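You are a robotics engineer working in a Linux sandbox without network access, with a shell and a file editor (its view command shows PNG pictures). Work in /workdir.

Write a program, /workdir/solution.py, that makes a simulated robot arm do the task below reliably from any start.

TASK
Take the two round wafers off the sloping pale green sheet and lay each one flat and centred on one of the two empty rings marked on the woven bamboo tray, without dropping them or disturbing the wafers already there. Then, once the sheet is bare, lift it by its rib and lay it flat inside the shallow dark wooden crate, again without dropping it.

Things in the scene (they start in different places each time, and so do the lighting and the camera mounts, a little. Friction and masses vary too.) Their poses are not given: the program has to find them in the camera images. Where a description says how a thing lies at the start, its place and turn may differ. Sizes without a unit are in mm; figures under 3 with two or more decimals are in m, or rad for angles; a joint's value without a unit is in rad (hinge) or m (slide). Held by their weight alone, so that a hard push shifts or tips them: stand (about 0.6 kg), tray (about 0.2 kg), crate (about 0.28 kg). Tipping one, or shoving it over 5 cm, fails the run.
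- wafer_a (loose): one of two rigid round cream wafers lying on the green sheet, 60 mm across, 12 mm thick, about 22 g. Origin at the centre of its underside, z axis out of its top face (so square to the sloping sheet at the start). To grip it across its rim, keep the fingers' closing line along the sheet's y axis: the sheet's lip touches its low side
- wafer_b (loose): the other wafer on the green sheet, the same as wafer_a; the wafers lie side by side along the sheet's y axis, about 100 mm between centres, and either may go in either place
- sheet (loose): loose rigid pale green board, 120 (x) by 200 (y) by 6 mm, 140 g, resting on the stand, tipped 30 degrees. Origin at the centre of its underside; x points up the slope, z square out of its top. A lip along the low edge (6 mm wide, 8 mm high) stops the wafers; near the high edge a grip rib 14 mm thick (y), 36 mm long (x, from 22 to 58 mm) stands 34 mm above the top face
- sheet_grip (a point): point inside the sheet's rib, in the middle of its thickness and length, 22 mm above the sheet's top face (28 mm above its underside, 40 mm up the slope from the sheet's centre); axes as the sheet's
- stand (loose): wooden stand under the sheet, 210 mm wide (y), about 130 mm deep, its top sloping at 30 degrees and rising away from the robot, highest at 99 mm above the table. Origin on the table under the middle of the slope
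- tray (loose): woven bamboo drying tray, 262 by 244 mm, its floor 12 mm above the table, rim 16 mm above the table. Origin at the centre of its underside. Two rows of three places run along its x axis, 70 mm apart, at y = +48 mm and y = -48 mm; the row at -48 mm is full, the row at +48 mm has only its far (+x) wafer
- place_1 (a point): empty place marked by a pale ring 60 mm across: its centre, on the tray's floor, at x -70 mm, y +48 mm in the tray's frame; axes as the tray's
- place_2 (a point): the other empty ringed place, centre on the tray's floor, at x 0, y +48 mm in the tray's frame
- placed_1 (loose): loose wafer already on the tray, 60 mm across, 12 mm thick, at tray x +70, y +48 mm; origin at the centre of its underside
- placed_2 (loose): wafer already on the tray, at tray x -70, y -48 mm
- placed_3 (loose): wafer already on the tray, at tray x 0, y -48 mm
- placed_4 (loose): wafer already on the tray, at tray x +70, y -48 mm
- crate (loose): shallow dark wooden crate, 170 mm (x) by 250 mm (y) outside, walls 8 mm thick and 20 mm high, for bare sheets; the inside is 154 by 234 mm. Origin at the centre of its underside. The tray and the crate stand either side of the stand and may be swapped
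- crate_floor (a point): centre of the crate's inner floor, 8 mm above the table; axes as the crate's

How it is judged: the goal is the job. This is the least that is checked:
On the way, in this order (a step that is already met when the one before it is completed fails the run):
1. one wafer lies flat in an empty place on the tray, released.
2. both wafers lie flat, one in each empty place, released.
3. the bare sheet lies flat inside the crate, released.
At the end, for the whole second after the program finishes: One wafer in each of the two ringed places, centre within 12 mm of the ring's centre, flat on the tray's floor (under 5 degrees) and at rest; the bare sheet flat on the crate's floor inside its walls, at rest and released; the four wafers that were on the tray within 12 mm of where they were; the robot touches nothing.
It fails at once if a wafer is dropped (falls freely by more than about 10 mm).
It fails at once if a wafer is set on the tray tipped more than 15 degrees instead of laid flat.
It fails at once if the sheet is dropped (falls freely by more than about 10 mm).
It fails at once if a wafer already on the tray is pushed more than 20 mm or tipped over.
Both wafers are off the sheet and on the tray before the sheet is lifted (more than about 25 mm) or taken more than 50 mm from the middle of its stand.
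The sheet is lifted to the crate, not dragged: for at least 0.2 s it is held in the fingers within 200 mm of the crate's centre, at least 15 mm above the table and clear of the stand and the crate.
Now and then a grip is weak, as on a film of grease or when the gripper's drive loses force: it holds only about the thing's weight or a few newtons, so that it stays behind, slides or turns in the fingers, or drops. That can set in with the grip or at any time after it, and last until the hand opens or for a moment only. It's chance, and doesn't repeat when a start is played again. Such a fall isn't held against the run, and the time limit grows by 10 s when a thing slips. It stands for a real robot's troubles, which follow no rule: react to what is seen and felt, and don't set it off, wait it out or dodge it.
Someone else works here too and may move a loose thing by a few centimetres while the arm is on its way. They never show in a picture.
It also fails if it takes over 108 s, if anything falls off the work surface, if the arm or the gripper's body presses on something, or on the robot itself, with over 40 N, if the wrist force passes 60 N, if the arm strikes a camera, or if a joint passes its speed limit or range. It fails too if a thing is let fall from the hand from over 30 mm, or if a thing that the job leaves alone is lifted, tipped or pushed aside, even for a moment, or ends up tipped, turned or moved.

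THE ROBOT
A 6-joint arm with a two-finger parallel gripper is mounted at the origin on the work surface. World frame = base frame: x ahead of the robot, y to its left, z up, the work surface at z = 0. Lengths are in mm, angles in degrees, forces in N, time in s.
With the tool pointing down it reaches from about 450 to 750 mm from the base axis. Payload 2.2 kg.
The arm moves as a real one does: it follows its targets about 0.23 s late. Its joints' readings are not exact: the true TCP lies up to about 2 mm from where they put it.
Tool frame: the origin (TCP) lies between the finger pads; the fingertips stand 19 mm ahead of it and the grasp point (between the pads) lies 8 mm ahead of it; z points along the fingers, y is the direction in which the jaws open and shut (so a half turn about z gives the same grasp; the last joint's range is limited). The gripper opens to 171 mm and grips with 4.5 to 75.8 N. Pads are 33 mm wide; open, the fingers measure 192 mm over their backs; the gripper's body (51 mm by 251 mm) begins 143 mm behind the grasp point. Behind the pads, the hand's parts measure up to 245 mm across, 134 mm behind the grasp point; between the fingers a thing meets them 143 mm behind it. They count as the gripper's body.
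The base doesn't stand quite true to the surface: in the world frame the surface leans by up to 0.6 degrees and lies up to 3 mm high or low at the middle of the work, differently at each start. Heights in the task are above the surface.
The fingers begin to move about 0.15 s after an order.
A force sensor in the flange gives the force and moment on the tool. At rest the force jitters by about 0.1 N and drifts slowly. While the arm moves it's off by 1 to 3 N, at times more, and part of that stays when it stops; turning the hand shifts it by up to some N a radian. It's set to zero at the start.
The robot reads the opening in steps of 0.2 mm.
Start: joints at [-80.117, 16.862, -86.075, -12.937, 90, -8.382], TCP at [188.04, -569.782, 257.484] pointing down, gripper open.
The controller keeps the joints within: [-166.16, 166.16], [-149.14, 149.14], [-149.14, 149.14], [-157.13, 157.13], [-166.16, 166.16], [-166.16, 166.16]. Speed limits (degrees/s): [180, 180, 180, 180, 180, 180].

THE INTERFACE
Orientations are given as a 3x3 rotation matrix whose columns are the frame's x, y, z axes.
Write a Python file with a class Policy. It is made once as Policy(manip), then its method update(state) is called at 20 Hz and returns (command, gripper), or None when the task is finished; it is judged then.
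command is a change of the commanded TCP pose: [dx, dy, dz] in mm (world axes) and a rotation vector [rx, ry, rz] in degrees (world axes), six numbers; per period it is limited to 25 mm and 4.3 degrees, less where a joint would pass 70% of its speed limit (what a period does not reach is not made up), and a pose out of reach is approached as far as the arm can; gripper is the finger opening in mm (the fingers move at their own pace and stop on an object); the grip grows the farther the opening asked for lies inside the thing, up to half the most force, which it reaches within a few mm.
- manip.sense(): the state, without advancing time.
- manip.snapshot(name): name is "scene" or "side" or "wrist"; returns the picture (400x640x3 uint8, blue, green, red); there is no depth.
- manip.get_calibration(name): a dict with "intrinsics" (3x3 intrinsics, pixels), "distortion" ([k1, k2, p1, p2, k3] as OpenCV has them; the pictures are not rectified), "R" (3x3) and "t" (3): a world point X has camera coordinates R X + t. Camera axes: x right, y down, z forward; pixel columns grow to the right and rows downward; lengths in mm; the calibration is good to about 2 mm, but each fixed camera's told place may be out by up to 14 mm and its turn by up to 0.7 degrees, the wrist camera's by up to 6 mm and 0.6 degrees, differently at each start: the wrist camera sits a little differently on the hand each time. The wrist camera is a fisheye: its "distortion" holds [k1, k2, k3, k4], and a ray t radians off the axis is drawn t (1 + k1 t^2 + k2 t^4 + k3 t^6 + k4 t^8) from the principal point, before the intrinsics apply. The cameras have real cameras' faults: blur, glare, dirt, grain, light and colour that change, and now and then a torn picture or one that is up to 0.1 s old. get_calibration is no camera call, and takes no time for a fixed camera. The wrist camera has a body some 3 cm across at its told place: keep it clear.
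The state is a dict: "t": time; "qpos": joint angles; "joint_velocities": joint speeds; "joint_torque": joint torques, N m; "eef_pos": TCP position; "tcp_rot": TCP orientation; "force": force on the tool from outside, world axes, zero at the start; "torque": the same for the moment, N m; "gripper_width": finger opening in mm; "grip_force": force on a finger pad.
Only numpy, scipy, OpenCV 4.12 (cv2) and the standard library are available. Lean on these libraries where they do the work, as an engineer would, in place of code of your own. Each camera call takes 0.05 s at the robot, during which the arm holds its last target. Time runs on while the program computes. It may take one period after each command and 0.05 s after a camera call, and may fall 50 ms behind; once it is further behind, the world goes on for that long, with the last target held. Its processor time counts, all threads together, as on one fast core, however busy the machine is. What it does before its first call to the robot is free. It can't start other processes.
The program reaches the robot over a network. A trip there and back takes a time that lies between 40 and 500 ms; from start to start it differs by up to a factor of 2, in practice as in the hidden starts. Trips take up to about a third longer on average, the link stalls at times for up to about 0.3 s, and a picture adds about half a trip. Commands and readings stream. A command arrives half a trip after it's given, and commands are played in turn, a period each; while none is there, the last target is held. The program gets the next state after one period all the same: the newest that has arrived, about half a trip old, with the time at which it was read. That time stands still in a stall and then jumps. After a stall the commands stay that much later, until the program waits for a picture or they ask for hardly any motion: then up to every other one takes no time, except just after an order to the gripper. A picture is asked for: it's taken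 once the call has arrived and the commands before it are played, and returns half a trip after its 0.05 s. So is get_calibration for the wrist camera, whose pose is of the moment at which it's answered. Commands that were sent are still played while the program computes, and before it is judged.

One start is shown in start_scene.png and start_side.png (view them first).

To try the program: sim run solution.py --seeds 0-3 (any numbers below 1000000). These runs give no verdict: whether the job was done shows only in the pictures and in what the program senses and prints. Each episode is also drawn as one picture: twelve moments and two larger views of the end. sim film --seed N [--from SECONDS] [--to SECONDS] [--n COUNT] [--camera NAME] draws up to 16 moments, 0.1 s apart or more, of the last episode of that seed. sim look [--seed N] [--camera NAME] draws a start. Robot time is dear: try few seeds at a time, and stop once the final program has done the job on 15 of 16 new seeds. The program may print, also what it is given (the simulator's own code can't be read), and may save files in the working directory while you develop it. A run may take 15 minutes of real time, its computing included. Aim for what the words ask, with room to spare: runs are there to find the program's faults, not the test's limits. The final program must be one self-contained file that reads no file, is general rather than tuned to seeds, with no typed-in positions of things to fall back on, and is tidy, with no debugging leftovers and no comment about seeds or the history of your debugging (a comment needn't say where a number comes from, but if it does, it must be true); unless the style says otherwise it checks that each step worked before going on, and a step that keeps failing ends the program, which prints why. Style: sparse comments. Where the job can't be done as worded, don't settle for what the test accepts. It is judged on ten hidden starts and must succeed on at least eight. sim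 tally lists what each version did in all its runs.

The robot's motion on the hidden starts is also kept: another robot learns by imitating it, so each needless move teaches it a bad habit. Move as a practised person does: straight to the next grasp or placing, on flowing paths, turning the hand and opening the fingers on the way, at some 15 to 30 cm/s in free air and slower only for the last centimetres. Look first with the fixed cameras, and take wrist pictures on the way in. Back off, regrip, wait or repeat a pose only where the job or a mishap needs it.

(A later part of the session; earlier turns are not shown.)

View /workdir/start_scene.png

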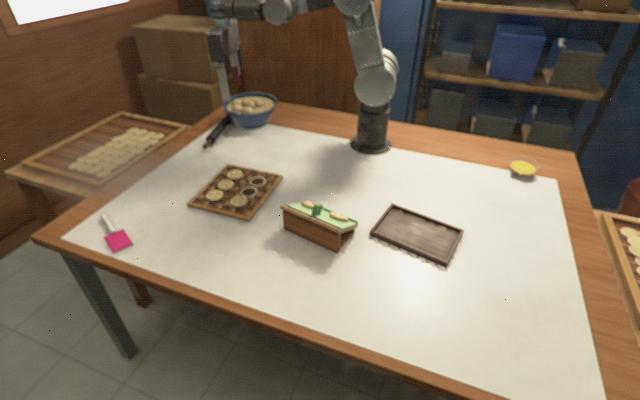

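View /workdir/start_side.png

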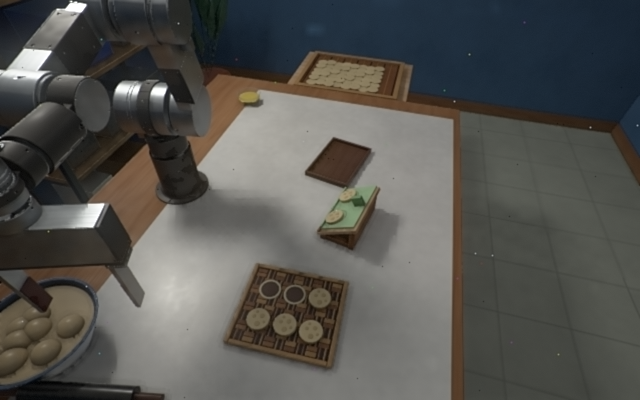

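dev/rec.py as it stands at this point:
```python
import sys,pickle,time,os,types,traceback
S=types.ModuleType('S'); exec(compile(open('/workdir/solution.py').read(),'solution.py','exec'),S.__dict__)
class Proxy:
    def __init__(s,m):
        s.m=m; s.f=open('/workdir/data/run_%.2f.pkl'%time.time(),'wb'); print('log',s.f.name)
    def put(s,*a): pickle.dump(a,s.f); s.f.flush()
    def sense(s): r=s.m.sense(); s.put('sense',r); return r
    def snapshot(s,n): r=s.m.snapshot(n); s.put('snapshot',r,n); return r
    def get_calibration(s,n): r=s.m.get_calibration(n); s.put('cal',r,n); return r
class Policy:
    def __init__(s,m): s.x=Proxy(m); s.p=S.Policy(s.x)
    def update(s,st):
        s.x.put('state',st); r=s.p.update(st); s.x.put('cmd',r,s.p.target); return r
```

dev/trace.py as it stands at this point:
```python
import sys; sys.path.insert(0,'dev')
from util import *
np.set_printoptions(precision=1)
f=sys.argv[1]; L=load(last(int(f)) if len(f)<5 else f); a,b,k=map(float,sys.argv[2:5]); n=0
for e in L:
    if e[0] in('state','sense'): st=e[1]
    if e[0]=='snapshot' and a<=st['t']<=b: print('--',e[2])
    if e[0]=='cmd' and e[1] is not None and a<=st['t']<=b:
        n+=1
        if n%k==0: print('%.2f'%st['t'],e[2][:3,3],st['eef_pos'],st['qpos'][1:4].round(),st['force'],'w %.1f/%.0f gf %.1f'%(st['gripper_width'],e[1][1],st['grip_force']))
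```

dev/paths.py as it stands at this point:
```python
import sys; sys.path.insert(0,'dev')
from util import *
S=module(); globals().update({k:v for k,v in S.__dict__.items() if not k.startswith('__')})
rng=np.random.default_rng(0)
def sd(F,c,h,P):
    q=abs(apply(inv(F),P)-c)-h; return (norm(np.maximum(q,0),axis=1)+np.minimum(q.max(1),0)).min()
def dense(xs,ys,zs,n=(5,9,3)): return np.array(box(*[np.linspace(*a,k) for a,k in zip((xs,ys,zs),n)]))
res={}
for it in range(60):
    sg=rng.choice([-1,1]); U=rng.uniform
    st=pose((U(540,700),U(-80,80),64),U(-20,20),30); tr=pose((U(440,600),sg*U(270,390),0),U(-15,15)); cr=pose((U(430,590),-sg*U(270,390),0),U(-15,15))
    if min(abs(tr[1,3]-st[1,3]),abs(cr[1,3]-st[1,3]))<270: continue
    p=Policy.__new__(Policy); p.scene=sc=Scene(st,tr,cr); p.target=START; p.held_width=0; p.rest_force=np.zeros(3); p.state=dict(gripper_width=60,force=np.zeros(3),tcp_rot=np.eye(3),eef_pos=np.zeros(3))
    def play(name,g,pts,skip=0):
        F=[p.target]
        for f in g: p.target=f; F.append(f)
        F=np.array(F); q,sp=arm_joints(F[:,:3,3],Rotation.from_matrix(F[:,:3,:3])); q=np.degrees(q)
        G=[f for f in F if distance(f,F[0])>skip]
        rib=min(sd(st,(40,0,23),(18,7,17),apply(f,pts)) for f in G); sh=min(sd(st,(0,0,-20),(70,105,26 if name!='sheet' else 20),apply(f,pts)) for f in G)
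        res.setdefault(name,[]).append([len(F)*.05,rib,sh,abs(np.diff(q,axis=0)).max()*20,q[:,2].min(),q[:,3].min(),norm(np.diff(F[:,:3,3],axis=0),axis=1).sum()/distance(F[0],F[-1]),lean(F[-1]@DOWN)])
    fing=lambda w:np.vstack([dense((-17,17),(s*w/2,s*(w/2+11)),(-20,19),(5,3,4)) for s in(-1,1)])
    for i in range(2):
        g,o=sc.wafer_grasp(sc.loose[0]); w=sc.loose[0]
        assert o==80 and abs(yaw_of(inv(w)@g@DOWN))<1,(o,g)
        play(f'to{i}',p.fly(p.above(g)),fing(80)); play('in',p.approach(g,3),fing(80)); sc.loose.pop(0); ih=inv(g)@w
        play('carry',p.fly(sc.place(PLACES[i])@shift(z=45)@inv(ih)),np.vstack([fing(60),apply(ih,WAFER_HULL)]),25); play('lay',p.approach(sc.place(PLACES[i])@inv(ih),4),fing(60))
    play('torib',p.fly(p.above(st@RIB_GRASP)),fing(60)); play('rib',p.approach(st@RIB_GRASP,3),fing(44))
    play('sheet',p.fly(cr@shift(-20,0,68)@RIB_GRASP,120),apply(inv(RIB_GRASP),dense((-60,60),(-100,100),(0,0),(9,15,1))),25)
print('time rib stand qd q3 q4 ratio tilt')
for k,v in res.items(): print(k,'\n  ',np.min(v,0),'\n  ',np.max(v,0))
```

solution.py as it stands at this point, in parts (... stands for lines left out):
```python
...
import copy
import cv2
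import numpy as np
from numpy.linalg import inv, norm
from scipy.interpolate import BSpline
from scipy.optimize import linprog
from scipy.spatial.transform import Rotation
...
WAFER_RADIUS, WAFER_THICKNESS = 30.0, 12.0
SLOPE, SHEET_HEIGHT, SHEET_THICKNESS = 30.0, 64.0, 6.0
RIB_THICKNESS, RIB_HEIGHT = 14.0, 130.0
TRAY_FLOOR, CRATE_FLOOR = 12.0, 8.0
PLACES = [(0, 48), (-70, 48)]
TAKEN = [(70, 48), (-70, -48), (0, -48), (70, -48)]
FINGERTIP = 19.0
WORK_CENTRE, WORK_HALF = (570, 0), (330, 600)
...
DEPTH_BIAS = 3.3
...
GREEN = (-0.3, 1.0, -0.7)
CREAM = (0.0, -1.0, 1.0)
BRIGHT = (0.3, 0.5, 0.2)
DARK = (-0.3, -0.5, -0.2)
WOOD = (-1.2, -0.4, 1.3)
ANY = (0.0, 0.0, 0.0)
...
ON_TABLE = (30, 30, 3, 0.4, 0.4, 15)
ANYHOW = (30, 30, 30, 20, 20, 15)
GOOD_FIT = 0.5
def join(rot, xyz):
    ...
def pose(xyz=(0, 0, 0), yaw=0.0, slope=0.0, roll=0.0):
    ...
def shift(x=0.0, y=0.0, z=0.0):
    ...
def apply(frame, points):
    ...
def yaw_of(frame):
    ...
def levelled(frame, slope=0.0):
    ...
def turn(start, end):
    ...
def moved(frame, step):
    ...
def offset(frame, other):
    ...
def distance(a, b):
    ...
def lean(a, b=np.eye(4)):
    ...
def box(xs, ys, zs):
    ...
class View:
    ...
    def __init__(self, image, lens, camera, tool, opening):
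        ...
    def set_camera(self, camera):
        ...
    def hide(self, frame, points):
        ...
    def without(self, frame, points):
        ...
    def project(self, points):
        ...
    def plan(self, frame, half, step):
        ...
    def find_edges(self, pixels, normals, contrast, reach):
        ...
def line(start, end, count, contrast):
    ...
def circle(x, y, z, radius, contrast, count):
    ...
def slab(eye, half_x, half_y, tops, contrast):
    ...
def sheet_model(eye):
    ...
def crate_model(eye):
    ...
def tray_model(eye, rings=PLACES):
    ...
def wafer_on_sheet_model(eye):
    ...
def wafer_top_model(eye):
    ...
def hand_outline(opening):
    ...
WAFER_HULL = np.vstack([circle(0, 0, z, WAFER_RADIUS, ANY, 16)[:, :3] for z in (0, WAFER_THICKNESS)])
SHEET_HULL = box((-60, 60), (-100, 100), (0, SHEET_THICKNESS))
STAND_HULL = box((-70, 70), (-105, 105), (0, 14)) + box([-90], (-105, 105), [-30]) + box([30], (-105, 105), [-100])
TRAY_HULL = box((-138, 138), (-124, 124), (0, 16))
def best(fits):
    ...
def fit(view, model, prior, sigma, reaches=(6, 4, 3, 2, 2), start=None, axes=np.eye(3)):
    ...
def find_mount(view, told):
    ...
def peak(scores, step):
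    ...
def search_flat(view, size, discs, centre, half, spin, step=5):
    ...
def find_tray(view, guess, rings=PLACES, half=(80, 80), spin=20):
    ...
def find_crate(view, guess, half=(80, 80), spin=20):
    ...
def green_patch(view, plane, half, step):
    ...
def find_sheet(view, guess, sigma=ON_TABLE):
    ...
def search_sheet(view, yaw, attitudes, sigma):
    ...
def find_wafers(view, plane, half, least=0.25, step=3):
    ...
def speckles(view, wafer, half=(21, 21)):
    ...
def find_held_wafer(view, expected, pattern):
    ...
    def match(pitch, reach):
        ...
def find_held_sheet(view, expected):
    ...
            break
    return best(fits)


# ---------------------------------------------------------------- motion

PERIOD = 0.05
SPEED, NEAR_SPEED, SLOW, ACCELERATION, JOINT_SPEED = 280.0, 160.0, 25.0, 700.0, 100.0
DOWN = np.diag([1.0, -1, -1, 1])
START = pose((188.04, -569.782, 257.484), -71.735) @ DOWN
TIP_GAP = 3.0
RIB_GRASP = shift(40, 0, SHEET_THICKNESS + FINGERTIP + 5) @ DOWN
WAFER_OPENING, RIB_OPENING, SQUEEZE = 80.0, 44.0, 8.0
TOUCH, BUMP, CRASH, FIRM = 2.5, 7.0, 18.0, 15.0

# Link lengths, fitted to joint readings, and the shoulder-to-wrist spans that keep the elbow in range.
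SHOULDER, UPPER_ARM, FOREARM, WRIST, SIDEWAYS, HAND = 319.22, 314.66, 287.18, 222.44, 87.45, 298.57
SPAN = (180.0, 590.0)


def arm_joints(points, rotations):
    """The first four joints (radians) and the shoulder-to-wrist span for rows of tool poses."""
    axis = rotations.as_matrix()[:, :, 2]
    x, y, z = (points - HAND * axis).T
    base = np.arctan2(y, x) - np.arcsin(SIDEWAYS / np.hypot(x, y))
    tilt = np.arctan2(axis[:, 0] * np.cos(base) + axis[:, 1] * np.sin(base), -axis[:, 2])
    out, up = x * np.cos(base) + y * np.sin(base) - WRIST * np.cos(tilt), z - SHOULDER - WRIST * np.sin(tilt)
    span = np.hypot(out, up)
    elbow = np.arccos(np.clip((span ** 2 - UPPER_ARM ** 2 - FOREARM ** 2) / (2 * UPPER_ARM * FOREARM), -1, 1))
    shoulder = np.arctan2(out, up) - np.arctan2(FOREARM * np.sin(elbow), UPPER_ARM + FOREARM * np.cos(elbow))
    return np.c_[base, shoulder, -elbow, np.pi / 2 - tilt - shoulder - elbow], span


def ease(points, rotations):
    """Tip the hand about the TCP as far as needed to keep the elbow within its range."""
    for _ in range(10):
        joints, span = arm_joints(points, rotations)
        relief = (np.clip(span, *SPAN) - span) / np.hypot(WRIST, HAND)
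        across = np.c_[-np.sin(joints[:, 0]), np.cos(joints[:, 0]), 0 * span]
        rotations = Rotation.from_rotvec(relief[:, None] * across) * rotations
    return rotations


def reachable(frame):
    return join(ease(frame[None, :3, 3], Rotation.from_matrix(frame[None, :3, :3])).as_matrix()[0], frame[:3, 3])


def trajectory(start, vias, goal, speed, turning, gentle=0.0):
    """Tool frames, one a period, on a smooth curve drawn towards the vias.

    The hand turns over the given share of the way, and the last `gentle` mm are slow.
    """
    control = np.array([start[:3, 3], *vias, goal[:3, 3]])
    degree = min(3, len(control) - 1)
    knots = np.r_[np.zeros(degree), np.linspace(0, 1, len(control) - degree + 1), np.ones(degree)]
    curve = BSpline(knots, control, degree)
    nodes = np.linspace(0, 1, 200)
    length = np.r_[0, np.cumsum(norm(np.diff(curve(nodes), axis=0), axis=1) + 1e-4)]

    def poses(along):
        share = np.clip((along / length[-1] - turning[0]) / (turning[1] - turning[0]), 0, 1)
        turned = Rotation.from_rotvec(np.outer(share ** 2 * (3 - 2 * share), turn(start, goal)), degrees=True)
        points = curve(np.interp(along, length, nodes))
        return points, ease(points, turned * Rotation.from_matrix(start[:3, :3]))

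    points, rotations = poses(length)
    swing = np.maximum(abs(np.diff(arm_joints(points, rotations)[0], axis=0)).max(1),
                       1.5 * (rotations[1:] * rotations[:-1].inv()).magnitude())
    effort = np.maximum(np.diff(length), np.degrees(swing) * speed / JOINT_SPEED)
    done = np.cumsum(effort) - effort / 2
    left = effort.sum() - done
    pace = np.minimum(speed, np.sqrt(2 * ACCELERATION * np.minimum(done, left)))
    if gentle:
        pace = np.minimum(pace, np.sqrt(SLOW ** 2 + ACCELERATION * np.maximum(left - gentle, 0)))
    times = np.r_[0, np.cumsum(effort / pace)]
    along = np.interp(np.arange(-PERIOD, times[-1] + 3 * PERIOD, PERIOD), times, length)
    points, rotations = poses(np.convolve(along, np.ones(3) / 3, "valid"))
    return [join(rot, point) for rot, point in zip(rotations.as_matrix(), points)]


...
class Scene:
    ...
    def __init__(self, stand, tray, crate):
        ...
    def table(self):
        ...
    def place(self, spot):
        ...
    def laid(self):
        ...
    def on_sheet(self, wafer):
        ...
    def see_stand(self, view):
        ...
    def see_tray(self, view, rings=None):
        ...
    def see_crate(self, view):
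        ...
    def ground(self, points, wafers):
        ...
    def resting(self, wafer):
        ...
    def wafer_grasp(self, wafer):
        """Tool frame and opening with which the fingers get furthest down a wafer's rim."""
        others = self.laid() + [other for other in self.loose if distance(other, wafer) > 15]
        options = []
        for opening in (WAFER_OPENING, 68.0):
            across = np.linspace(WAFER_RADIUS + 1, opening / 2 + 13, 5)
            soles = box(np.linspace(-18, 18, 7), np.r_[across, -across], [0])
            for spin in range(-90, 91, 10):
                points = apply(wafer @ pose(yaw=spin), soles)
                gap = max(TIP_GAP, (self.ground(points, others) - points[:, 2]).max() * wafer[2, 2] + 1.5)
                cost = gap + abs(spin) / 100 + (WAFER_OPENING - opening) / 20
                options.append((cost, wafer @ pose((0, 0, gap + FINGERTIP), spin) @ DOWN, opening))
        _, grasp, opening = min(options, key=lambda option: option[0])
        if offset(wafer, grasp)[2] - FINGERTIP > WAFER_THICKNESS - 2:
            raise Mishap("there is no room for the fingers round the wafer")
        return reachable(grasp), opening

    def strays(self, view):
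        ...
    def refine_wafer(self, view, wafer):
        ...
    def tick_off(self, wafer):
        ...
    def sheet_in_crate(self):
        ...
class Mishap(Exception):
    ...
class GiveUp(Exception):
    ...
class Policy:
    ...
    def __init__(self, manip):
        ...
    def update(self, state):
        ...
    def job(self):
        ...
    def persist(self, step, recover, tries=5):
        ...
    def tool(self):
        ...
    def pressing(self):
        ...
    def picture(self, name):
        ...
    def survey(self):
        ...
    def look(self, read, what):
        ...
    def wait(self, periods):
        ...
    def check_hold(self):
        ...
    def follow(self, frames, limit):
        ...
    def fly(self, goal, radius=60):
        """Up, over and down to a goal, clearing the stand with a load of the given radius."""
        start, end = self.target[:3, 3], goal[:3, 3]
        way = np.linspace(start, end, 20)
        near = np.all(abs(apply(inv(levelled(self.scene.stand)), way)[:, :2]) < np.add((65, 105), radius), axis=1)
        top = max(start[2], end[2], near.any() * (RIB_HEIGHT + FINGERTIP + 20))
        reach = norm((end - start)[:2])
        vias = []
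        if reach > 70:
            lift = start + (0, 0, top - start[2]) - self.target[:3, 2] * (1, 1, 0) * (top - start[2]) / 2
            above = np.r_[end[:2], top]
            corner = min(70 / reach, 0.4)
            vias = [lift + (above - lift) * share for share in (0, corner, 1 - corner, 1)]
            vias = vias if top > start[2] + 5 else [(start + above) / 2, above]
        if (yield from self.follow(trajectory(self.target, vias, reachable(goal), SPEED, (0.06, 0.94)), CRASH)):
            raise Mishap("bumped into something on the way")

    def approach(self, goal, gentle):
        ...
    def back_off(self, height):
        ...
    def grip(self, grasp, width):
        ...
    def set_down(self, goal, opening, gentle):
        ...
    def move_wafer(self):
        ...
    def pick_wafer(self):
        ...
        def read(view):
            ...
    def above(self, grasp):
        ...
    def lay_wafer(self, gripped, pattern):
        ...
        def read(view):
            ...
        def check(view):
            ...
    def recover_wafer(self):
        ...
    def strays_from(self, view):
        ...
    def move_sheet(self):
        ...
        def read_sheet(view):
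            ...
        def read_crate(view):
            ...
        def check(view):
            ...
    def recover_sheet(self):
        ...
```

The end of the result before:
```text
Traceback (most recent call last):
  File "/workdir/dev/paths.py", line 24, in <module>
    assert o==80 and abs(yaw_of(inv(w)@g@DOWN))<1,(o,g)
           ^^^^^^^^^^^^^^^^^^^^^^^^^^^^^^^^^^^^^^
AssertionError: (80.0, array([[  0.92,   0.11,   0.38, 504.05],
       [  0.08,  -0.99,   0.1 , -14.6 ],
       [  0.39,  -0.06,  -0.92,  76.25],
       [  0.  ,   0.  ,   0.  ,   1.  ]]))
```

```bash
cd /workdir; python3 - <<'E'
s=open('solution.py').read()
s=s.replace("SPAN = (180.0, 590.0)","SPAN = (172.0, 590.0)")
s=s.replace("        return reachable(grasp), opening\n","        dip = 16.5 * np.sin(np.radians(lean(reachable(grasp), grasp)))\n        return reachable(grasp @ shift(z=-0.6 * dip)), opening\n")
open('solution.py','w').write(s)
E
sed -i 's/assert o==80.*/assert o==80 and abs(yaw_of(inv(w)@g@DOWN))<4,(o,g)/' dev/paths.py; python3 dev/paths.py
```

```text
time rib stand qd q3 q4 ratio tilt
to0 
   [   2.65   35.04   64.68   47.5  -147.19 -120.31    1.04   18.1 ] 
   [   3.25   37.52   68.68  107.68 -127.25  -87.75    1.06   30.  ]
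in 
   [   1.     28.18   -1.07   31.86 -147.74 -144.62    1.04   23.87] 
   [   1.3    29.2     3.    136.67 -117.36  -97.2     1.05   30.  ]
carry 
   [   1.75   18.56   22.29   57.97 -147.68 -144.62    1.24    0.  ] 
   [   2.95   23.33   27.79  146.65 -119.77  -97.2     1.74    7.26]
lay 
   [   0.85  182.86   65.28   15.8  -132.91  -69.27    1.      0.  ] 
   [  0.85 453.08 342.52  30.92 -68.74 -34.62   1.01   7.26]
to1 
   [   1.95   30.8    46.04   62.04 -147.2  -120.79    1.23   20.1 ] 
   [   2.45   36.51   68.68   98.52 -118.03  -80.13    1.33   30.  ]
torib 
   [   1.75   33.14   60.26   53.01 -145.13 -107.41    1.17   30.  ] 
   [   2.7    43.19   70.68  100.72 -117.85  -87.11    1.28   30.  ]
rib 
   [   1.     15.      5.     29.66 -144.19 -120.99    1.05   30.  ] 
   [   1.     15.      5.     48.36 -110.15  -91.34    1.05   30.  ]
sheet 
   [   1.85   -4.79   25.69   58.66 -141.89 -120.99    1.17    0.  ] 
   [   2.55   -3.67   26.64  100.51 -110.17  -91.34    1.3     0.  ]
```

```bash
cd /workdir; python3 - <<'E'
s=open('solution.py').read()
s=s.replace("""    for _ in range(10):
        joints, span = arm_joints(points, rotations)
        relief = (np.clip(span, *SPAN) - span) / np.hypot(WRIST, HAND)
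""","""    for _ in range(40):
        joints, span = arm_joints(points, rotations)
        relief = 1.5 * (np.clip(span, *SPAN) - span) / np.hypot(WRIST, HAND)
        if abs(relief).max() < 1e-4:
            break
""")
open('solution.py','w').write(s)
E
python3 dev/paths.py | head -10
```

```text
time rib stand qd q3 q4 ratio tilt
to0 
   [   2.65   35.04   64.68   47.5  -147.2  -120.31    1.04   17.97] 
   [   3.25   37.52   68.68  107.81 -127.25  -87.34    1.06   30.  ]
in 
   [   1.     28.02   -1.05   31.86 -147.28 -144.62    1.03   23.71] 
   [   1.25   29.2     3.    354.74 -117.36  -97.2     1.05   30.  ]
carry 
   [   1.75   18.56   20.42   57.97 -147.2  -144.62    1.24    0.  ] 
   [   2.95   23.62   28.17  357.72 -119.77  -97.2     1.74    7.39]
```

```bash
cd /workdir; python3 - <<'E'
s=open('solution.py').read()
a=s.index("def arm_joints"); b=s.index("def reachable")
s=s[:a]+'''def arm_plane(points, rotations):
    """For rows of tool poses: the base joint, the hand's outward tilt and the TCP seen from the shoulder."""
    axis = rotations.as_matrix()[:, :, 2]
    x, y, _ = (points - HAND * axis).T
    base = np.arctan2(y, x) - np.arcsin(SIDEWAYS / np.hypot(x, y))
    outward = np.c_[np.cos(base), np.sin(base), 0 * base]
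    return base, np.arctan2((axis * outward).sum(1), -axis[:, 2]), (points * outward).sum(1), points[:, 2] - SHOULDER


def arm_joints(points, rotations):
    """The first four joints in radians, close enough to pace a move by."""
    base, tilt, out, up = arm_plane(points, rotations)
    out, up = out - HAND * np.sin(tilt) - WRIST * np.cos(tilt), up + HAND * np.cos(tilt) - WRIST * np.sin(tilt)
    elbow = np.pi - corner(UPPER_ARM, FOREARM, np.hypot(out, up))
    shoulder = np.arctan2(out, up) - corner(UPPER_ARM, np.hypot(out, up), FOREARM)
    return np.c_[base, shoulder, -elbow, np.pi / 2 - tilt - shoulder - elbow]


def corner(a, b, opposite):
    return np.arccos(np.clip((a ** 2 + b ** 2 - opposite ** 2) / (2 * a * b), -1, 1))


def ease(points, rotations):
    """Tip the hand about the TCP as far as needed to keep the elbow within its range."""
    base, tilt, out, up = arm_plane(points, rotations)
    reach, link = np.hypot(out, up), np.hypot(WRIST, HAND)
    bend = np.arctan2(HAND, WRIST) - tilt + np.arctan2(up, out)
    # The lower bound fades out along a straight line, so that the hand never has to snap.
    knee = link + SPAN[0] - 10
    least = corner(np.minimum(reach, knee), link, SPAN[0]) - np.maximum(reach - knee, 0) * np.radians(0.45)
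    relief = np.clip(bend, least, corner(reach, link, SPAN[1])) - bend
    return Rotation.from_rotvec(relief[:, None] * np.c_[-np.sin(base), np.cos(base), 0 * base]) * rotations


'''+s[b:]
s=s.replace("arm_joints(points, rotations)[0]","arm_joints(points, rotations)")
s=s.replace("""            corner = min(70 / reach, 0.4)
            vias = [lift + (above - lift) * share for share in (0, corner, 1 - corner, 1)]""","""            bend = min(70 / reach, 0.4)
            vias = [lift + (above - lift) * share for share in (0, bend, 1 - bend, 1)]""")
open('solution.py','w').write(s)
E
sed -i 's/q,sp=arm_joints/q=arm_joints/' dev/paths.py; python3 dev/paths.py
```

```text
time rib stand qd q3 q4 ratio tilt
to0 
   [   2.65   34.38   64.37   49.71 -147.25 -120.11    1.04   18.7 ] 
   [   3.25   37.59   68.68  108.84 -126.42  -85.83    1.06   30.  ]
in 
   [   1.     27.26   -1.9    32.04 -147.26 -139.55    1.03   22.29] 
   [   1.15   29.      3.    112.92 -117.69  -96.      1.05   30.  ]
carry 
   [   1.7    18.64   22.31   57.21 -147.26 -139.55    1.24    0.  ] 
   [   2.85   21.96   31.16  123.81 -120.05  -96.      1.74    9.16]
lay 
   [   0.85  182.94   64.86   15.8  -132.91  -69.27    1.      0.  ] 
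   [  0.85 453.08 342.52  30.92 -60.14 -22.99   1.02   9.16]
to1 
   [   1.95   30.8    46.04   62.27 -147.26 -120.1     1.23   20.32] 
   [   2.45   36.51   68.68   98.57 -118.47  -75.91    1.33   30.  ]
torib 
   [   1.75   33.14   60.26   52.29 -145.37 -107.37    1.17   30.  ] 
   [   2.7    43.19   70.68  100.47 -118.13  -86.12    1.28   30.  ]
rib 
   [   1.     15.      5.     29.7  -144.96 -120.98    1.05   30.  ] 
   [   1.     15.      5.     50.16 -110.25  -90.54    1.05   30.  ]
sheet 
   [   1.85   -4.79   25.69   54.75 -142.68 -120.98    1.17    0.  ] 
   [   2.55   -3.67   26.64  100.57 -110.17  -90.54    1.3     0.  ]
```

```bash
cd /workdir; sed -i 's/700.0, 100.0$/700.0, 90.0/' solution.py; sim run dev/rec.py --seeds 1-3
```

```text
seed 1: ran (43.38 s, 0.56 s of it while the program computed)
  peaks (forces smoothed over 0.04 s; joint_speed as a share of its limit): {'wrist_N': 48.76, 'joint_speed': 0.47}
  printed:
    log /workdir/data/run_1799221082.28.pkl
    25.2 s: the fingers met something on the way in
    29.3 s: the fingers met something on the way in
    33.5 s: the fingers met something on the way in
    37.6 s: the fingers met something on the way in
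    41.8 s: the fingers met something on the way in
    stopped: move_sheet failed 5 times
seed 2: ran (43.37 s, 0.78 s of it while the program computed)
  peaks (forces smoothed over 0.04 s; joint_speed as a share of its limit): {'wrist_N': 59.91, 'joint_speed': 0.5}
  printed:
    log /workdir/data/run_1799221082.60.pkl
    25.0 s: the fingers met something on the way in
    29.2 s: the fingers met something on the way in
    33.4 s: the fingers met something on the way in
    37.6 s: the fingers met something on the way in
    41.9 s: the fingers met something on the way in
    stopped: move_sheet failed 5 times
seed 3: ran (31.59 s, 0.48 s of it while the program computed)
  peaks (forces smoothed over 0.04 s; joint_speed as a share of its limit): {'wrist_N': 9.48, 'joint_speed': 0.52}; upsets: ['crate was moved 25 mm at 14.6 s']
  printed:
    log /workdir/data/run_1799221082.31.pkl
    done: both wafers are in their rings and the sheet is in the crate
seed 1 drawn, picture: /workdir/pics/film_7_1.png
seed 2 drawn, picture: /workdir/pics/film_7_2.png
seed 3 drawn, picture: /workdir/pics/film_7_3.png
3 run
```

View /workdir/pics/film_7_1.png

```bash
cd /workdir; python3 dev/trace.py data/run_1799221082.28.pkl 0 27 3
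```

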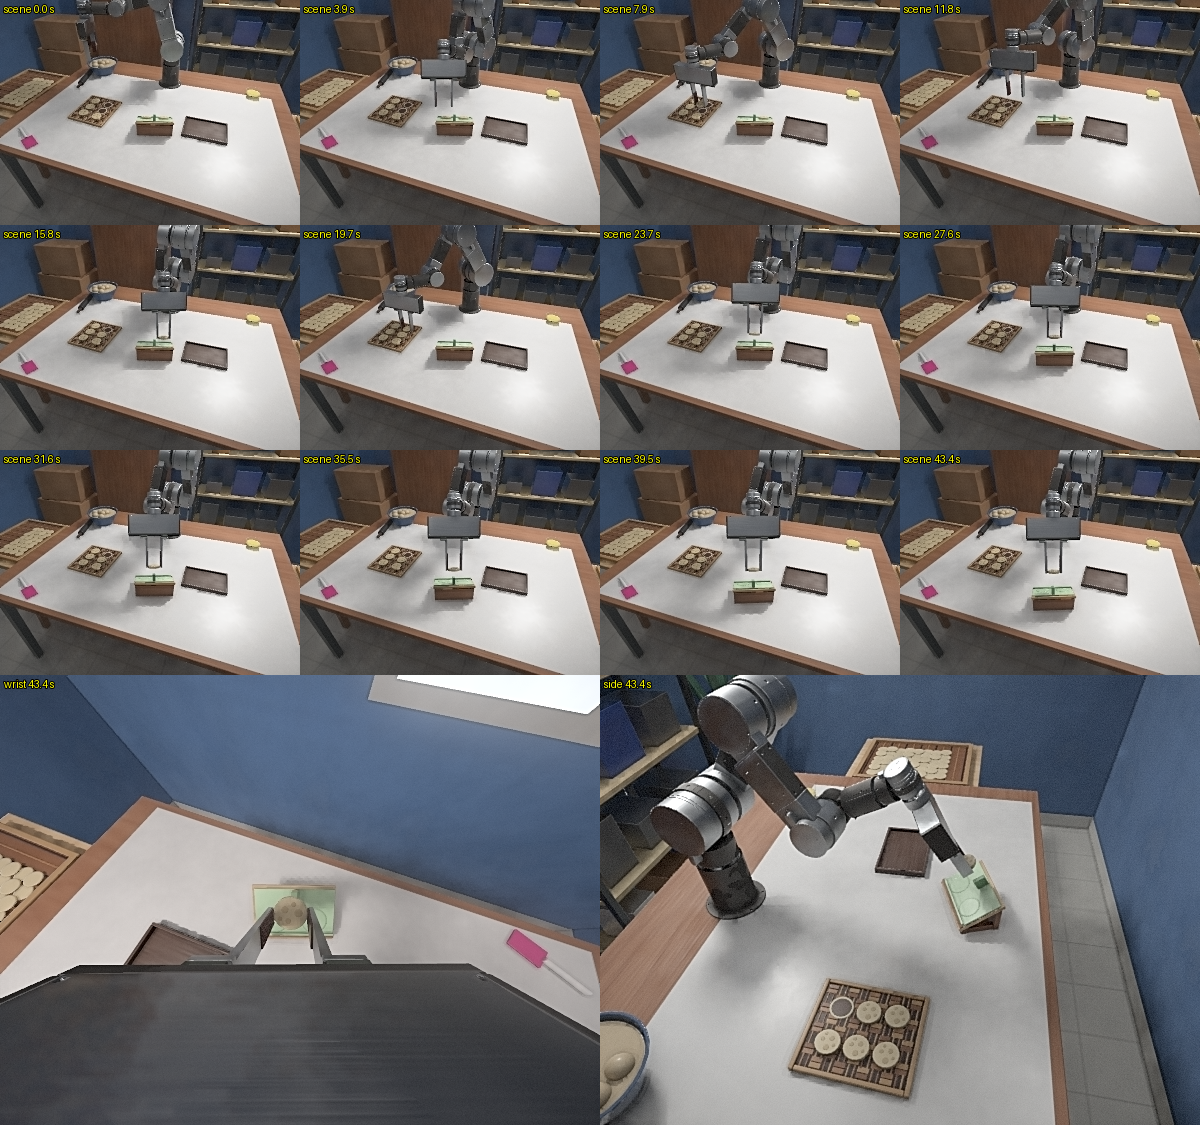

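```text
-- side
0.47 [ 191.9 -563.7  257.5] [ 187.  -564.   246.7] [ 17. -87. -13.] [0.1 0.8 0.2] w 171.4/80 gf 0.0
0.63 [ 203.8 -545.3  257.5] [ 187.  -564.   246.6] [ 17. -87. -13.] [ 0.2  0.5 -0.2] w 171.4/80 gf 0.0
0.78 [ 223.8 -514.3  257.4] [ 188.1 -564.3  250.1] [ 17. -87. -13.] [-0.4  0.3 -1.4] w 160.6/80 gf 0.0
0.93 [ 246.5 -479.1  257.3] [ 195.7 -555.9  255. ] [ 15. -88. -13.] [-1.6 -0.5 -0.3] w 140.9/80 gf 0.0
1.08 [ 269.3 -443.8  257. ] [ 210.1 -534.3  255.9] [ 12. -92. -14.] [-1.1 -0.6  0.8] w 122.0/80 gf 0.0
1.23 [ 292.  -408.5  256.5] [ 229.4 -505.6  256.6] [  9. -97. -15.] [-0.9  0.   0.5] w 103.8/80 gf 0.0
1.36 [ 314.7 -373.2  255.7] [ 249.1 -475.7  257.1] [   5. -102.  -17.] [0.6 0.5 1. ] w 87.0/80 gf 0.0
1.53 [ 337.1 -338.5  254.5] [ 275.3 -435.   257.3] [  -1. -108.  -20.] [-0.   1.7  0.7] w 80.1/80 gf 0.0
1.68 [ 358.3 -305.5  252.9] [ 297.8 -400.   256.9] [  -5. -114.  -23.] [0.  1.3 0.3] w 80.1/80 gf 0.0
1.83 [ 379.  -273.4  250.8] [ 319.5 -366.2  256.1] [  -9. -120.  -26.] [0.5 1.7 2.5] w 80.1/80 gf 0.0
1.98 [ 400.  -240.9  247.9] [ 341.  -332.7  254.9] [ -13. -125.  -30.] [0.1 1.6 1.4] w 79.9/80 gf 0.0
2.13 [ 421.8 -207.   243.9] [ 362.  -300.1  253.2] [ -15. -129.  -34.] [-1.2  4.1  0.4] w 79.9/80 gf 0.0
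2.27 [ 444.3 -172.   238.3] [ 381.7 -269.8  251.1] [ -17. -133.  -37.] [1.5 3.  2.3] w 79.9/80 gf 0.0
2.43 [ 466.7 -137.3  230.7] [ 404.3 -235.3  248. ] [ -18. -137.  -42.] [-0.7  1.7  1.1] w 79.9/80 gf 0.0
2.58 [ 488.7 -103.2  219.8] [ 425.4 -203.6  244.8] [ -17. -140.  -47.] [-0.3  5.   1. ] w 79.9/80 gf 0.0
2.73 [509.6 -70.7 203.6] [ 447.9 -169.4  239.1] [ -14. -142.  -54.] [-0.4  2.1  2. ] w 80.1/80 gf 0.0
2.88 [526.4 -44.8 179.5] [ 470.5 -135.4  231.3] [ -10. -144.  -62.] [-0.8  5.   1.2] w 80.1/80 gf 0.0
3.02 [533.  -34.5 155.9] [ 492.8 -102.2  220.1] [  -3. -145.  -71.] [-0.3  3.4  2. ] w 80.1/80 gf 0.0
3.18 [533.9 -33.1 143.5] [514.4 -69.6 201.6] [   6. -145.  -83.] [-0.5  4.4  2.1] w 80.1/80 gf 0.0
3.33 [533.9 -33.1 141.9] [527.  -47.5 176.6] [  16. -145.  -93.] [-1.4  5.3  0.2] w 80.1/80 gf 0.0
3.48 [533.9 -33.1 141.9] [532.  -37.7 156.7] [  23. -144. -100.] [0.2 5.4 1. ] w 80.1/80 gf 0.0
-- wrist
3.95 [532.9 -32.3 140.6] [534.5 -33.5 143.5] [  27. -144. -105.] [-1.1  4.8  1.2] w 80.1/80 gf 0.0
4.10 [527.7 -26.7 129. ] [534.4 -33.5 142.9] [  28. -144. -105.] [-1.3  5.1  0.9] w 80.1/80 gf 0.0
4.26 [531.  -20.4 107.5] [534.2 -33.1 142.5] [  28. -144. -105.] [-0.7  4.1  1.7] w 80.1/80 gf 0.0
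4.41 [539.1 -17.3  90.6] [531.6 -30.3 137.2] [  30. -145. -108.] [-1.2  4.3  3.2] w 80.1/80 gf 0.0
4.56 [544.3 -15.8  80.9] [530.3 -25.2 123.1] [  34. -145. -113.] [-0.8  4.5  3. ] w 80.1/80 gf 0.0
4.71 [546.6 -15.2  76.8] [533.9 -20.4 103.7] [  41. -144. -118.] [0.1 3.7 0.4] w 80.1/80 gf 0.0
4.86 [547.1 -15.   75.9] [539.5 -17.3  88.8] [  45. -142. -121.] [-0.2  4.5  1.3] w 80.1/80 gf 0.0
4.97 [547.1 -15.   75.9] [542.9 -16.   81.7] [  47. -140. -122.] [-0.8  4.   1.4] w 80.1/52 gf 0.0
5.16 [547.1 -15.   75.9] [546.1 -15.3  77.5] [  49. -139. -123.] [-0.7  4.6  2.2] w 80.1/52 gf 0.0
5.30 [547.1 -15.   75.9] [546.9 -15.2  76.8] [  49. -139. -123.] [-0.9  4.8  2. ] w 78.0/52 gf 0.0
5.45 [547.1 -15.   75.9] [547.1 -15.1  76.5] [  49. -139. -123.] [-1.   4.7  2.1] w 61.0/52 gf 0.1
5.61 [545.5 -15.5  82.7] [547.2 -15.1  76.5] [  49. -139. -123.] [-3.4  4.4  4.8] w 59.1/52 gf 37.9
5.75 [540.4 -18.1 103.6] [547.3 -15.1  76.5] [  49. -139. -123.] [-3.7  4.3  5.7] w 59.1/52 gf 37.9
5.90 [532.9 -26.7 134.8] [546.8 -14.9  77.1] [  49. -139. -123.] [-0.2  5.3  0.9] w 59.1/52 gf 37.9
6.06 [526.8 -46.4 159.5] [543.2 -16.   87.3] [  46. -141. -121.] [0.4 4.6 0.4] w 59.1/52 gf 37.9
6.20 [524.2 -83.6 168.8] [538.3 -20.2 108.2] [  39. -143. -116.] [-1.6  6.2  0.5] w 59.1/52 gf 37.9
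6.36 [ 523.8 -125.6  169. ] [532.8 -32.1 138.1] [  28. -144. -105.] [-0.9  6.3  1. ] w 59.1/52 gf 37.9
6.49 [ 523.5 -167.6  169. ] [528.1 -52.7 156. ] [  20. -143.  -94.] [-0.4  5.   1. ] w 59.1/52 gf 37.9
6.62 [ 523.1 -209.6  169. ] [525.9 -83.4 163.8] [  15. -140.  -83.] [0.2 5.  1.4] w 59.1/52 gf 37.9
6.81 [ 522.7 -251.6  169. ] [ 524.  -131.8  165.3] [  12. -133.  -69.] [-0.2  5.8 -0.4] w 59.1/52 gf 37.9
6.95 [ 522.4 -293.2  165.2] [ 523.5 -170.8  166.1] [  12. -126.  -59.] [-1.6  5.3  1.5] w 59.1/52 gf 37.9
7.09 [ 522.1 -322.2  137.2] [ 522.9 -210.   166.3] [  14. -118.  -50.] [0.5 5.4 0.6] w 59.1/52 gf 37.9
7.25 [ 522.1 -329.4  103.5] [ 522.6 -253.9  165.8] [  18. -109.  -41.] [0.7 4.2 0.1] w 59.1/52 gf 37.9
7.39 [ 522.1 -330.4   84.2] [ 523.1 -291.4  158.2] [  22. -102.  -37.] [1.  2.3 1.8] w 59.1/52 gf 37.9
7.55 [ 522.1 -330.4   79.4] [ 520.8 -315.3  127.9] [ 28. -99. -37.] [1.  1.8 0.1] w 59.1/52 gf 37.9
7.71 [ 522.1 -330.4   79.4] [ 519.  -323.3   97.5] [ 32. -99. -40.] [ 1.7  3.7 -0.8] w 59.1/52 gf 37.9
-- wrist
8.11 [ 522.  -330.3   79.1] [ 521.7 -329.5   80.3] [ 35. -99. -44.] [1.5 4.1 0.5] w 59.1/52 gf 37.9
8.28 [ 520.8 -328.2   70.8] [ 522.1 -330.2   80. ] [ 35. -99. -44.] [1.  4.3 0.4] w 59.1/52 gf 37.9
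8.42 [ 520.1 -327.3   53. ] [ 522.1 -330.3   79.7] [ 35. -99. -44.] [1.1 4.3 0.5] w 59.1/52 gf 37.9
8.57 [ 520.  -327.3   40.9] [ 522.6 -330.9   77.4] [ 36. -99. -45.] [1.6 3.6 0.9] w 59.1/52 gf 37.9
8.71 [ 520.  -327.3   35.7] [ 521.  -328.9   65.7] [ 37. -99. -46.] [1.5 3.8 0.3] w 59.1/52 gf 37.9
8.86 [ 520.  -327.4   33.4] [ 519.6 -327.2   49.9] [  39. -100.  -48.] [1.2 3.5 0.4] w 59.1/52 gf 37.9
9.03 [ 520.  -327.4   33.3] [ 519.8 -327.3   40.2] [  40. -100.  -50.] [ 1.5  3.1 -0.6] w 59.1/52 gf 37.9
9.18 [ 520.  -327.4   33.3] [ 520.  -327.5   36. ] [  41. -100.  -51.] [1.8 3.6 0.3] w 59.1/52 gf 37.9
9.32 [ 520.  -327.4   33.3] [ 520.1 -327.5   34.4] [  41. -100.  -51.] [1.2 4.6 0.1] w 59.1/52 gf 37.9
9.47 [ 520.  -327.4   33.3] [ 520.2 -327.6   34. ] [  41. -100.  -51.] [1.3 4.1 0.3] w 59.1/52 gf 37.9
9.62 [ 520.  -327.4   31.3] [ 520.2 -327.5   33.8] [  41. -100.  -51.] [1.3 4.6 1. ] w 59.1/52 gf 37.9
9.77 [ 520.  -327.4   31.3] [ 520.2 -327.6   33.7] [  41. -100.  -51.] [1.1 4.5 1.9] w 59.1/52 gf 37.9
9.92 [ 520.  -327.4   33.7] [ 521.  -328.2   33.7] [  41. -100.  -51.] [-0.1  5.2  6.9] w 59.1/80 gf 37.9
10.07 [ 520.  -327.4   33.7] [ 521.4 -328.5   33.6] [  41. -100.  -52.] [-0.3  5.4  9.3] w 59.1/80 gf 37.9
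-- wrist
10.53 [ 520.  -327.3   41.3] [ 519.7 -327.1   33.2] [  41. -100.  -51.] [1.7 4.2 0.2] w 79.9/80 gf 0.0
10.70 [ 520.  -326.6   63.7] [ 519.6 -327.1   33.4] [  41. -100.  -51.] [1.7 4.  0.1] w 80.1/80 gf 0.0
10.84 [ 520.  -322.9  100.6] [ 518.9 -326.5   35.6] [  41. -100.  -51.] [ 1.4  4.5 -0.8] w 80.1/80 gf 0.0
10.99 [ 519.6 -310.5  140.5] [ 519.3 -326.9   47.9] [  39. -100.  -49.] [ 2.1  3.4 -0.5] w 80.1/80 gf 0.0
11.13 [ 518.3 -278.3  165.5] [ 519.2 -325.6   69.6] [  36. -100.  -45.] [ 1.2  3.9 -1.9] w 80.1/80 gf 0.0
11.27 [ 516.5 -236.6  169. ] [ 520.2 -322.   101.2] [ 32. -99. -41.] [ 1.9  3.4 -0.6] w 80.1/80 gf 0.0
11.45 [ 514.7 -194.6  169. ] [ 521.7 -303.8  147.3] [  24. -101.  -38.] [2.  1.8 1.3] w 80.1/80 gf 0.0
11.60 [ 512.9 -152.7  169. ] [ 520.2 -270.1  165.9] [  19. -106.  -39.] [-0.4  3.6  0.6] w 80.1/80 gf 0.0
11.75 [ 511.1 -110.7  169. ] [ 518.2 -230.   170.7] [  15. -113.  -43.] [0.8 3.4 0.9] w 80.1/80 gf 0.0
11.89 [509.3 -68.8 169. ] [ 516.6 -191.   171.8] [  12. -120.  -49.] [0.3 5.1 2.2] w 80.1/80 gf 0.0
12.05 [507.6 -26.8 169. ] [ 515.  -147.   172.2] [   9. -127.  -56.] [1.6 3.7 1. ] w 80.1/80 gf 0.0
12.19 [505.8  15.2 168.7] [ 513.7 -107.6  172.3] [   7. -133.  -62.] [-0.7  5.2  2.2] w 80.1/80 gf 0.0
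12.32 [504.1  53.6 164.4] [512.4 -70.4 172.4] [   7. -138.  -69.] [1.  3.  0.4] w 80.1/80 gf 0.0
12.49 [503.3  72.6 150.3] [511.  -23.9 173.3] [   8. -142.  -77.] [-1.3  3.9  2.1] w 80.1/80 gf 0.0
12.65 [503.2  74.1 141.8] [509.5  19.9 172.2] [  10. -145.  -84.] [-0.3  4.5  2.6] w 80.1/80 gf 0.0
12.79 [503.2  74.1 141.4] [508.5  51.2 166.4] [  13. -146.  -90.] [-0.7  4.7  2.4] w 80.1/80 gf 0.0
12.95 [503.2  74.1 141.4] [506.7  67.6 153.3] [  18. -146.  -95.] [-0.   5.   1.7] w 80.1/80 gf 0.0
-- wrist
13.38 [500.8  74.2 137.3] [504.2  73.6 143.1] [  20. -147.  -99.] [0.2 4.5 1.8] w 80.1/80 gf 0.0
13.53 [498.   75.3 119.4] [503.7  73.9 142.1] [  21. -147.  -99.] [0.2 4.5 2. ] w 80.1/80 gf 0.0
13.67 [503.9  77.6 101.3] [503.1  74.  141. ] [  21. -147.  -99.] [0.9 4.6 2.4] w 80.1/80 gf 0.0
13.82 [508.8  79.1  91.4] [500.6  74.5 132.2] [  22. -147.  -99.] [0.4 4.5 1. ] w 80.1/80 gf 0.0
13.98 [512.7  80.2  84.2] [502.6  76.  114.8] [  29. -147. -106.] [-0.1  4.5  2. ] w 80.1/80 gf 0.0
14.12 [516.   81.2  78.3] [506.7  77.5  99.8] [  37. -146. -117.] [-0.5  4.6  1.3] w 80.1/80 gf 0.0
14.28 [517.4  81.6  75.7] [510.7  79.   87.9] [  46. -146. -127.] [-1.9  4.3  1.7] w 80.1/80 gf 0.0
14.42 [517.5  81.6  75.6] [512.9  80.2  80.1] [  51. -145. -132.] [-1.2  4.5  0.6] w 80.1/80 gf 0.0
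14.57 [517.5  81.6  75.6] [515.8  81.   76.5] [  53. -144. -134.] [-0.8  5.   1.2] w 80.1/52 gf 0.0
14.73 [517.5  81.6  75.6] [517.3  81.4  76.3] [  54. -143. -135.] [-0.9  4.6  1.8] w 80.1/52 gf 0.0
14.88 [517.5  81.6  75.6] [517.7  81.5  76.3] [  54. -143. -135.] [-0.8  4.7  1.5] w 72.2/52 gf 0.0
15.03 [516.8  81.4  78.5] [517.7  81.6  76.1] [  54. -143. -135.] [-1.5  4.1  2.3] w 59.1/52 gf 37.9
15.18 [513.7  80.2  91.2] [517.7  81.6  76.1] [  54. -143. -135.] [-2.7  3.9  4. ] w 59.1/52 gf 37.9
15.32 [510.7  78.5 103.1] [517.6  81.6  76.1] [  54. -143. -135.] [0.2 4.2 0.5] w 59.1/52 gf 37.9
15.47 [506.7  75.2 118.6] [515.3  81.2  80.9] [  52. -144. -134.] [-0.9  3.9  0.9] w 59.1/52 gf 37.9
15.63 [500.2  65.6 142.1] [512.5  79.9  91.5] [  46. -146. -128.] [-1.1  4.   0. ] w 59.1/52 gf 37.9
15.78 [491.7  36.7 164.3] [511.   78.1 104.6] [  39. -146. -119.] [-0.1  4.7  0.2] w 59.1/52 gf 37.9
15.93 [486.   -4.5 168.9] [506.6  74.7 117.2] [  30. -147. -109.] [0.2 5.5 0.2] w 59.1/52 gf 37.9
16.08 [481.2 -46.2 169. ] [500.6  63.1 140.2] [  19. -147.  -97.] [-0.4  4.6 -0.1] w 59.1/52 gf 37.9
16.23 [476.5 -88.  169. ] [494.2  35.8 160.8] [  10. -147.  -87.] [-0.5  6.3  1.7] w 59.1/52 gf 37.9
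16.38 [ 471.8 -129.7  169. ] [487.4  -1.3 167.7] [   6. -148.  -81.] [0.1 4.9 1.4] w 59.1/52 gf 37.9
16.53 [ 467.1 -171.4  169. ] [479.6 -40.4 165.5] [   4. -147.  -77.] [-1.8  5.3 -0.7] w 59.1/52 gf 37.9
16.67 [ 462.3 -213.2  169. ] [476.  -77.1 165.6] [   2. -144.  -70.] [-0.4  3.7  1.1] w 59.1/52 gf 37.9
16.83 [ 457.6 -254.9  168.7] [ 471.3 -123.2  166.1] [   2. -138.  -60.] [ 1.1  5.7 -0.8] w 59.1/52 gf 37.9
16.95 [ 453.  -295.4  160.1] [ 468.  -155.6  166.9] [   2. -133.  -54.] [0.4 4.4 2.1] w 59.1/52 gf 37.9
17.12 [ 450.4 -318.3  127.6] [ 462.2 -203.7  166.7] [   5. -126.  -46.] [0.8 5.3 0.4] w 59.1/52 gf 37.9
17.28 [ 449.9 -322.8   97.5] [ 457.5 -247.4  165.9] [   9. -119.  -40.] [2.  3.6 0.2] w 59.1/52 gf 37.9
17.43 [ 449.9 -323.3   82.9] [ 454.3 -284.5  157.3] [  13. -114.  -39.] [1.  2.4 1.4] w 59.1/52 gf 37.9
17.58 [ 449.9 -323.3   80.7] [ 449.7 -308.3  127.3] [  19. -113.  -42.] [1.8 3.3 0.1] w 59.1/52 gf 37.9
17.73 [ 449.9 -323.3   80.7] [ 447.9 -316.6  100. ] [  23. -113.  -46.] [ 2.1  4.1 -0.3] w 59.1/52 gf 37.9
-- wrist
18.13 [ 450.1 -323.8   79.1] [ 449.3 -322.1   81.4] [  26. -114.  -50.] [1.4 4.1 0.1] w 59.1/52 gf 37.9
18.27 [ 450.7 -325.5   66.1] [ 449.8 -322.9   81.2] [  27. -114.  -50.] [1.6 3.6 0.3] w 59.1/52 gf 37.9
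18.43 [ 450.8 -325.9   49. ] [ 450.2 -323.6   80.5] [  27. -113.  -50.] [0.8 3.9 0.5] w 59.1/52 gf 37.9
18.57 [ 450.7 -326.    39.5] [ 451.3 -325.4   74.8] [  28. -113.  -51.] [1.1 4.1 0.5] w 59.1/52 gf 37.9
18.72 [ 450.7 -326.    35.3] [ 450.8 -326.1   60.9] [  30. -114.  -54.] [ 1.4  2.5 -0.4] w 59.1/52 gf 37.9
18.88 [ 450.7 -326.    34. ] [ 450.3 -325.7   46.9] [  32. -114.  -56.] [1.3 3.6 0.3] w 59.1/52 gf 37.9
19.03 [ 450.7 -326.    34. ] [ 450.6 -325.9   39.3] [  34. -114.  -58.] [ 0.9  3.6 -0.1] w 59.1/52 gf 37.9
19.18 [ 450.7 -326.    34. ] [ 450.8 -326.1   35.9] [  34. -114.  -58.] [0.9 3.7 0.3] w 59.1/52 gf 37.9
19.33 [ 450.7 -326.    34. ] [ 451.  -326.2   34.9] [  34. -114.  -59.] [1.7 3.7 0.3] w 59.1/52 gf 37.9
19.47 [ 450.7 -326.    34. ] [ 450.9 -326.2   34.6] [  34. -114.  -59.] [1.8 3.5 0.2] w 59.1/52 gf 37.9
19.62 [ 450.7 -326.    32. ] [ 450.9 -326.1   34.4] [  35. -114.  -59.] [1.6 3.5 0.5] w 59.1/52 gf 37.9
19.78 [ 450.7 -326.    32. ] [ 451.  -326.2   34.3] [  35. -114.  -59.] [1.4 3.4 1.3] w 59.1/52 gf 37.9
19.93 [ 450.7 -326.    34.3] [ 451.8 -327.    34.2] [  35. -114.  -59.] [0.6 4.7 7.1] w 59.1/80 gf 37.9
20.08 [ 450.7 -326.    34.3] [ 452.1 -327.3   34.2] [  35. -114.  -59.] [-0.1  4.8  9.5] w 59.1/80 gf 37.9
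-- wrist
20.54 [ 450.8 -325.9   41.9] [ 450.5 -325.6   33.8] [  35. -114.  -59.] [2.  3.9 0. ] w 79.9/44 gf 0.0
20.67 [ 451.  -325.3   64.4] [ 450.5 -325.7   33.9] [  35. -114.  -59.] [ 1.9  3.3 -0. ] w 79.9/44 gf 0.0
20.85 [ 452.1 -322.2  101.4] [ 449.7 -325.1   36.4] [  34. -114.  -58.] [ 1.2  3.5 -1.6] w 68.3/44 gf 0.0
21.00 [ 455.4 -311.8  141.8] [ 449.7 -325.    49.7] [  32. -114.  -55.] [ 1.5  4.7 -1.7] w 58.1/44 gf 37.9
21.12 [ 464.4 -283.8  170.1] [ 450.2 -324.5   71.4] [  28. -113.  -52.] [ 1.5  4.3 -1.4] w 57.9/44 gf 37.9
21.30 [ 476.9 -244.2  175. ] [ 453.6 -319.3  114.8] [  22. -113.  -46.] [2.  3.2 0. ] w 57.9/44 gf 37.9
21.44 [ 489.6 -204.1  175. ] [ 460.3 -305.5  150.6] [  16. -114.  -42.] [1.3 1.9 1.5] w 57.9/44 gf 37.9
21.59 [ 502.2 -164.1  175. ] [ 469.1 -276.2  170.2] [  11. -117.  -43.] [0.4 2.8 0.9] w 57.9/44 gf 37.9
21.73 [ 514.9 -124.1  175. ] [ 479.5 -242.1  175.3] [   9. -122.  -48.] [1.1 2.4 2.9] w 57.9/44 gf 37.9
21.90 [527.6 -84.  175. ] [ 493.4 -199.1  176.5] [   7. -128.  -56.] [-1.5  2.5  1.1] w 57.9/44 gf 37.9
22.05 [540.2 -44.  175. ] [ 506.6 -159.8  177.5] [   8. -133.  -65.] [0.9 3.2 1.3] w 57.9/44 gf 37.9
22.20 [552.6  -4.7 175. ] [ 519.7 -120.2  177.7] [  10. -137.  -74.] [0.1 3.4 0.9] w 57.9/44 gf 37.9
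22.35 [561.9  24.7 175. ] [532.5 -80.4 177.6] [  14. -140.  -84.] [-1.4  3.1  1.9] w 57.9/44 gf 37.9
22.48 [566.5  39.2 175. ] [543.7 -44.6 177.6] [  17. -141.  -91.] [-1.1  3.1  1.8] w 57.9/44 gf 37.9
22.65 [567.2  41.4 175. ] [555.1  -3.4 176.5] [  21. -140.  -97.] [-1.2  3.8  1.9] w 57.9/44 gf 37.9
22.80 [567.2  41.4 175. ] [563.   22.6 177.3] [  23. -139.  -98.] [-1.1  5.8  1.2] w 57.9/44 gf 37.9
-- wrist
23.24 [567.   41.3 174.6] [567.2  40.3 175.5] [  24. -138.  -99.] [-0.4  4.2  1.3] w 57.9/44 gf 37.9
23.38 [564.1  40.7 166.2] [567.2  40.8 175.2] [  24. -138.  -99.] [-0.5  4.1  1.5] w 57.9/44 gf 37.9
23.54 [567.2  41.9 145.1] [567.3  41.1 175.2] [  24. -138. -100.] [-0.6  4.6  1.4] w 57.9/44 gf 37.9
23.69 [575.8  44.4 126.9] [567.2  41.1 173.5] [  25. -138. -101.] [0.1 4.5 2. ] w 57.9/44 gf 37.9
23.84 [581.7  46.1 115.9] [566.2  41.1 160.5] [  28. -138. -104.] [-0.9  3.7  2.8] w 57.9/44 gf 37.9
23.99 [583.6  46.6 112.5] [570.6  42.5 141.7] [  33. -137. -108.] [-6.   4.6  8.1] w 58.3/44 gf 37.9
24.13 [580.1  45.5 120.5] [582.   44.3 136.2] [  37. -135. -111.] [-11.2   2.4  32.4] w 59.1/44 gf 38.0
24.28 [573.   43.2 136.2] [589.1  45.5 130.6] [  40. -134. -113.] [-11.    0.7  39. ] w 59.1/44 gf 38.1
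24.44 [570.6  42.5 141.7] [586.1  45.3 122.2] [  40. -134. -113.] [-4.9  2.1 17.2] w 59.1/44 gf 38.0
24.59 [570.6  42.5 143.5] [577.4  44.8 123.1] [  38. -135. -110.] [-1.   4.2 -0.8] w 59.1/44 gf 37.9
24.74 [570.6  42.5 157.5] [574.   43.4 135.9] [  35. -136. -109.] [-0.3  4.6  0.9] w 59.1/44 gf 37.9
24.88 [570.6  42.5 180.2] [571.6  42.8 140. ] [  34. -137. -108.] [-0.2  3.9  1.1] w 59.1/44 gf 37.9
25.04 [570.6  42.5 191. ] [570.1  42.6 145.4] [  32. -137. -106.] [-0.5  4.2 -0.3] w 59.1/44 gf 37.9
25.19 [570.6  42.5 191.7] [570.3  42.5 162.3] [  28. -137. -102.] [-0.2  4.2  0.6] w 59.1/44 gf 37.9
25.34 [570.6  42.5 191.7] [570.4  42.6 180.7] [  23. -137.  -98.] [-1.   4.5  1.3] w 59.1/44 gf 37.9
25.48 [570.6  42.5 191.7] [570.3  42.6 188.7] [  21. -137.  -96.] [-0.7  4.5  1.1] w 59.1/44 gf 37.9
25.63 [570.6  42.5 191.7] [570.   42.6 189.8] [  21. -137.  -95.] [-0.4  4.2  0.6] w 59.1/44 gf 37.9
25.78 [570.6  42.5 191.7] [570.2  42.5 190.4] [  21. -137.  -95.] [-0.2  4.7  0.8] w 59.1/44 gf 37.9
-- wrist
26.27 [572.1  42.9 191.1] [570.5  42.4 191.6] [  21. -137.  -95.] [-0.4  4.4  0.4] w 59.1/44 gf 37.9
26.43 [584.5  46.1 185.8] [570.5  42.5 191.7] [  21. -137.  -95.] [-0.5  4.4  0.4] w 59.1/44 gf 37.9
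26.59 [602.   50.6 178.5] [571.4  42.4 192.2] [  21. -137.  -95.] [-1.5  4.8  0.6] w 59.1/44 gf 37.9
26.74 [607.7  52.1 176.1] [577.7  44.  189.7] [  22. -136.  -95.] [-2.2  3.5  2. ] w 59.1/44 gf 37.9
26.80 [607.8  52.1 176. ] [582.7  45.2 187.5] [  23. -135.  -95.] [-1.9  3.6  2.2] w 59.1/44 gf 37.9
```

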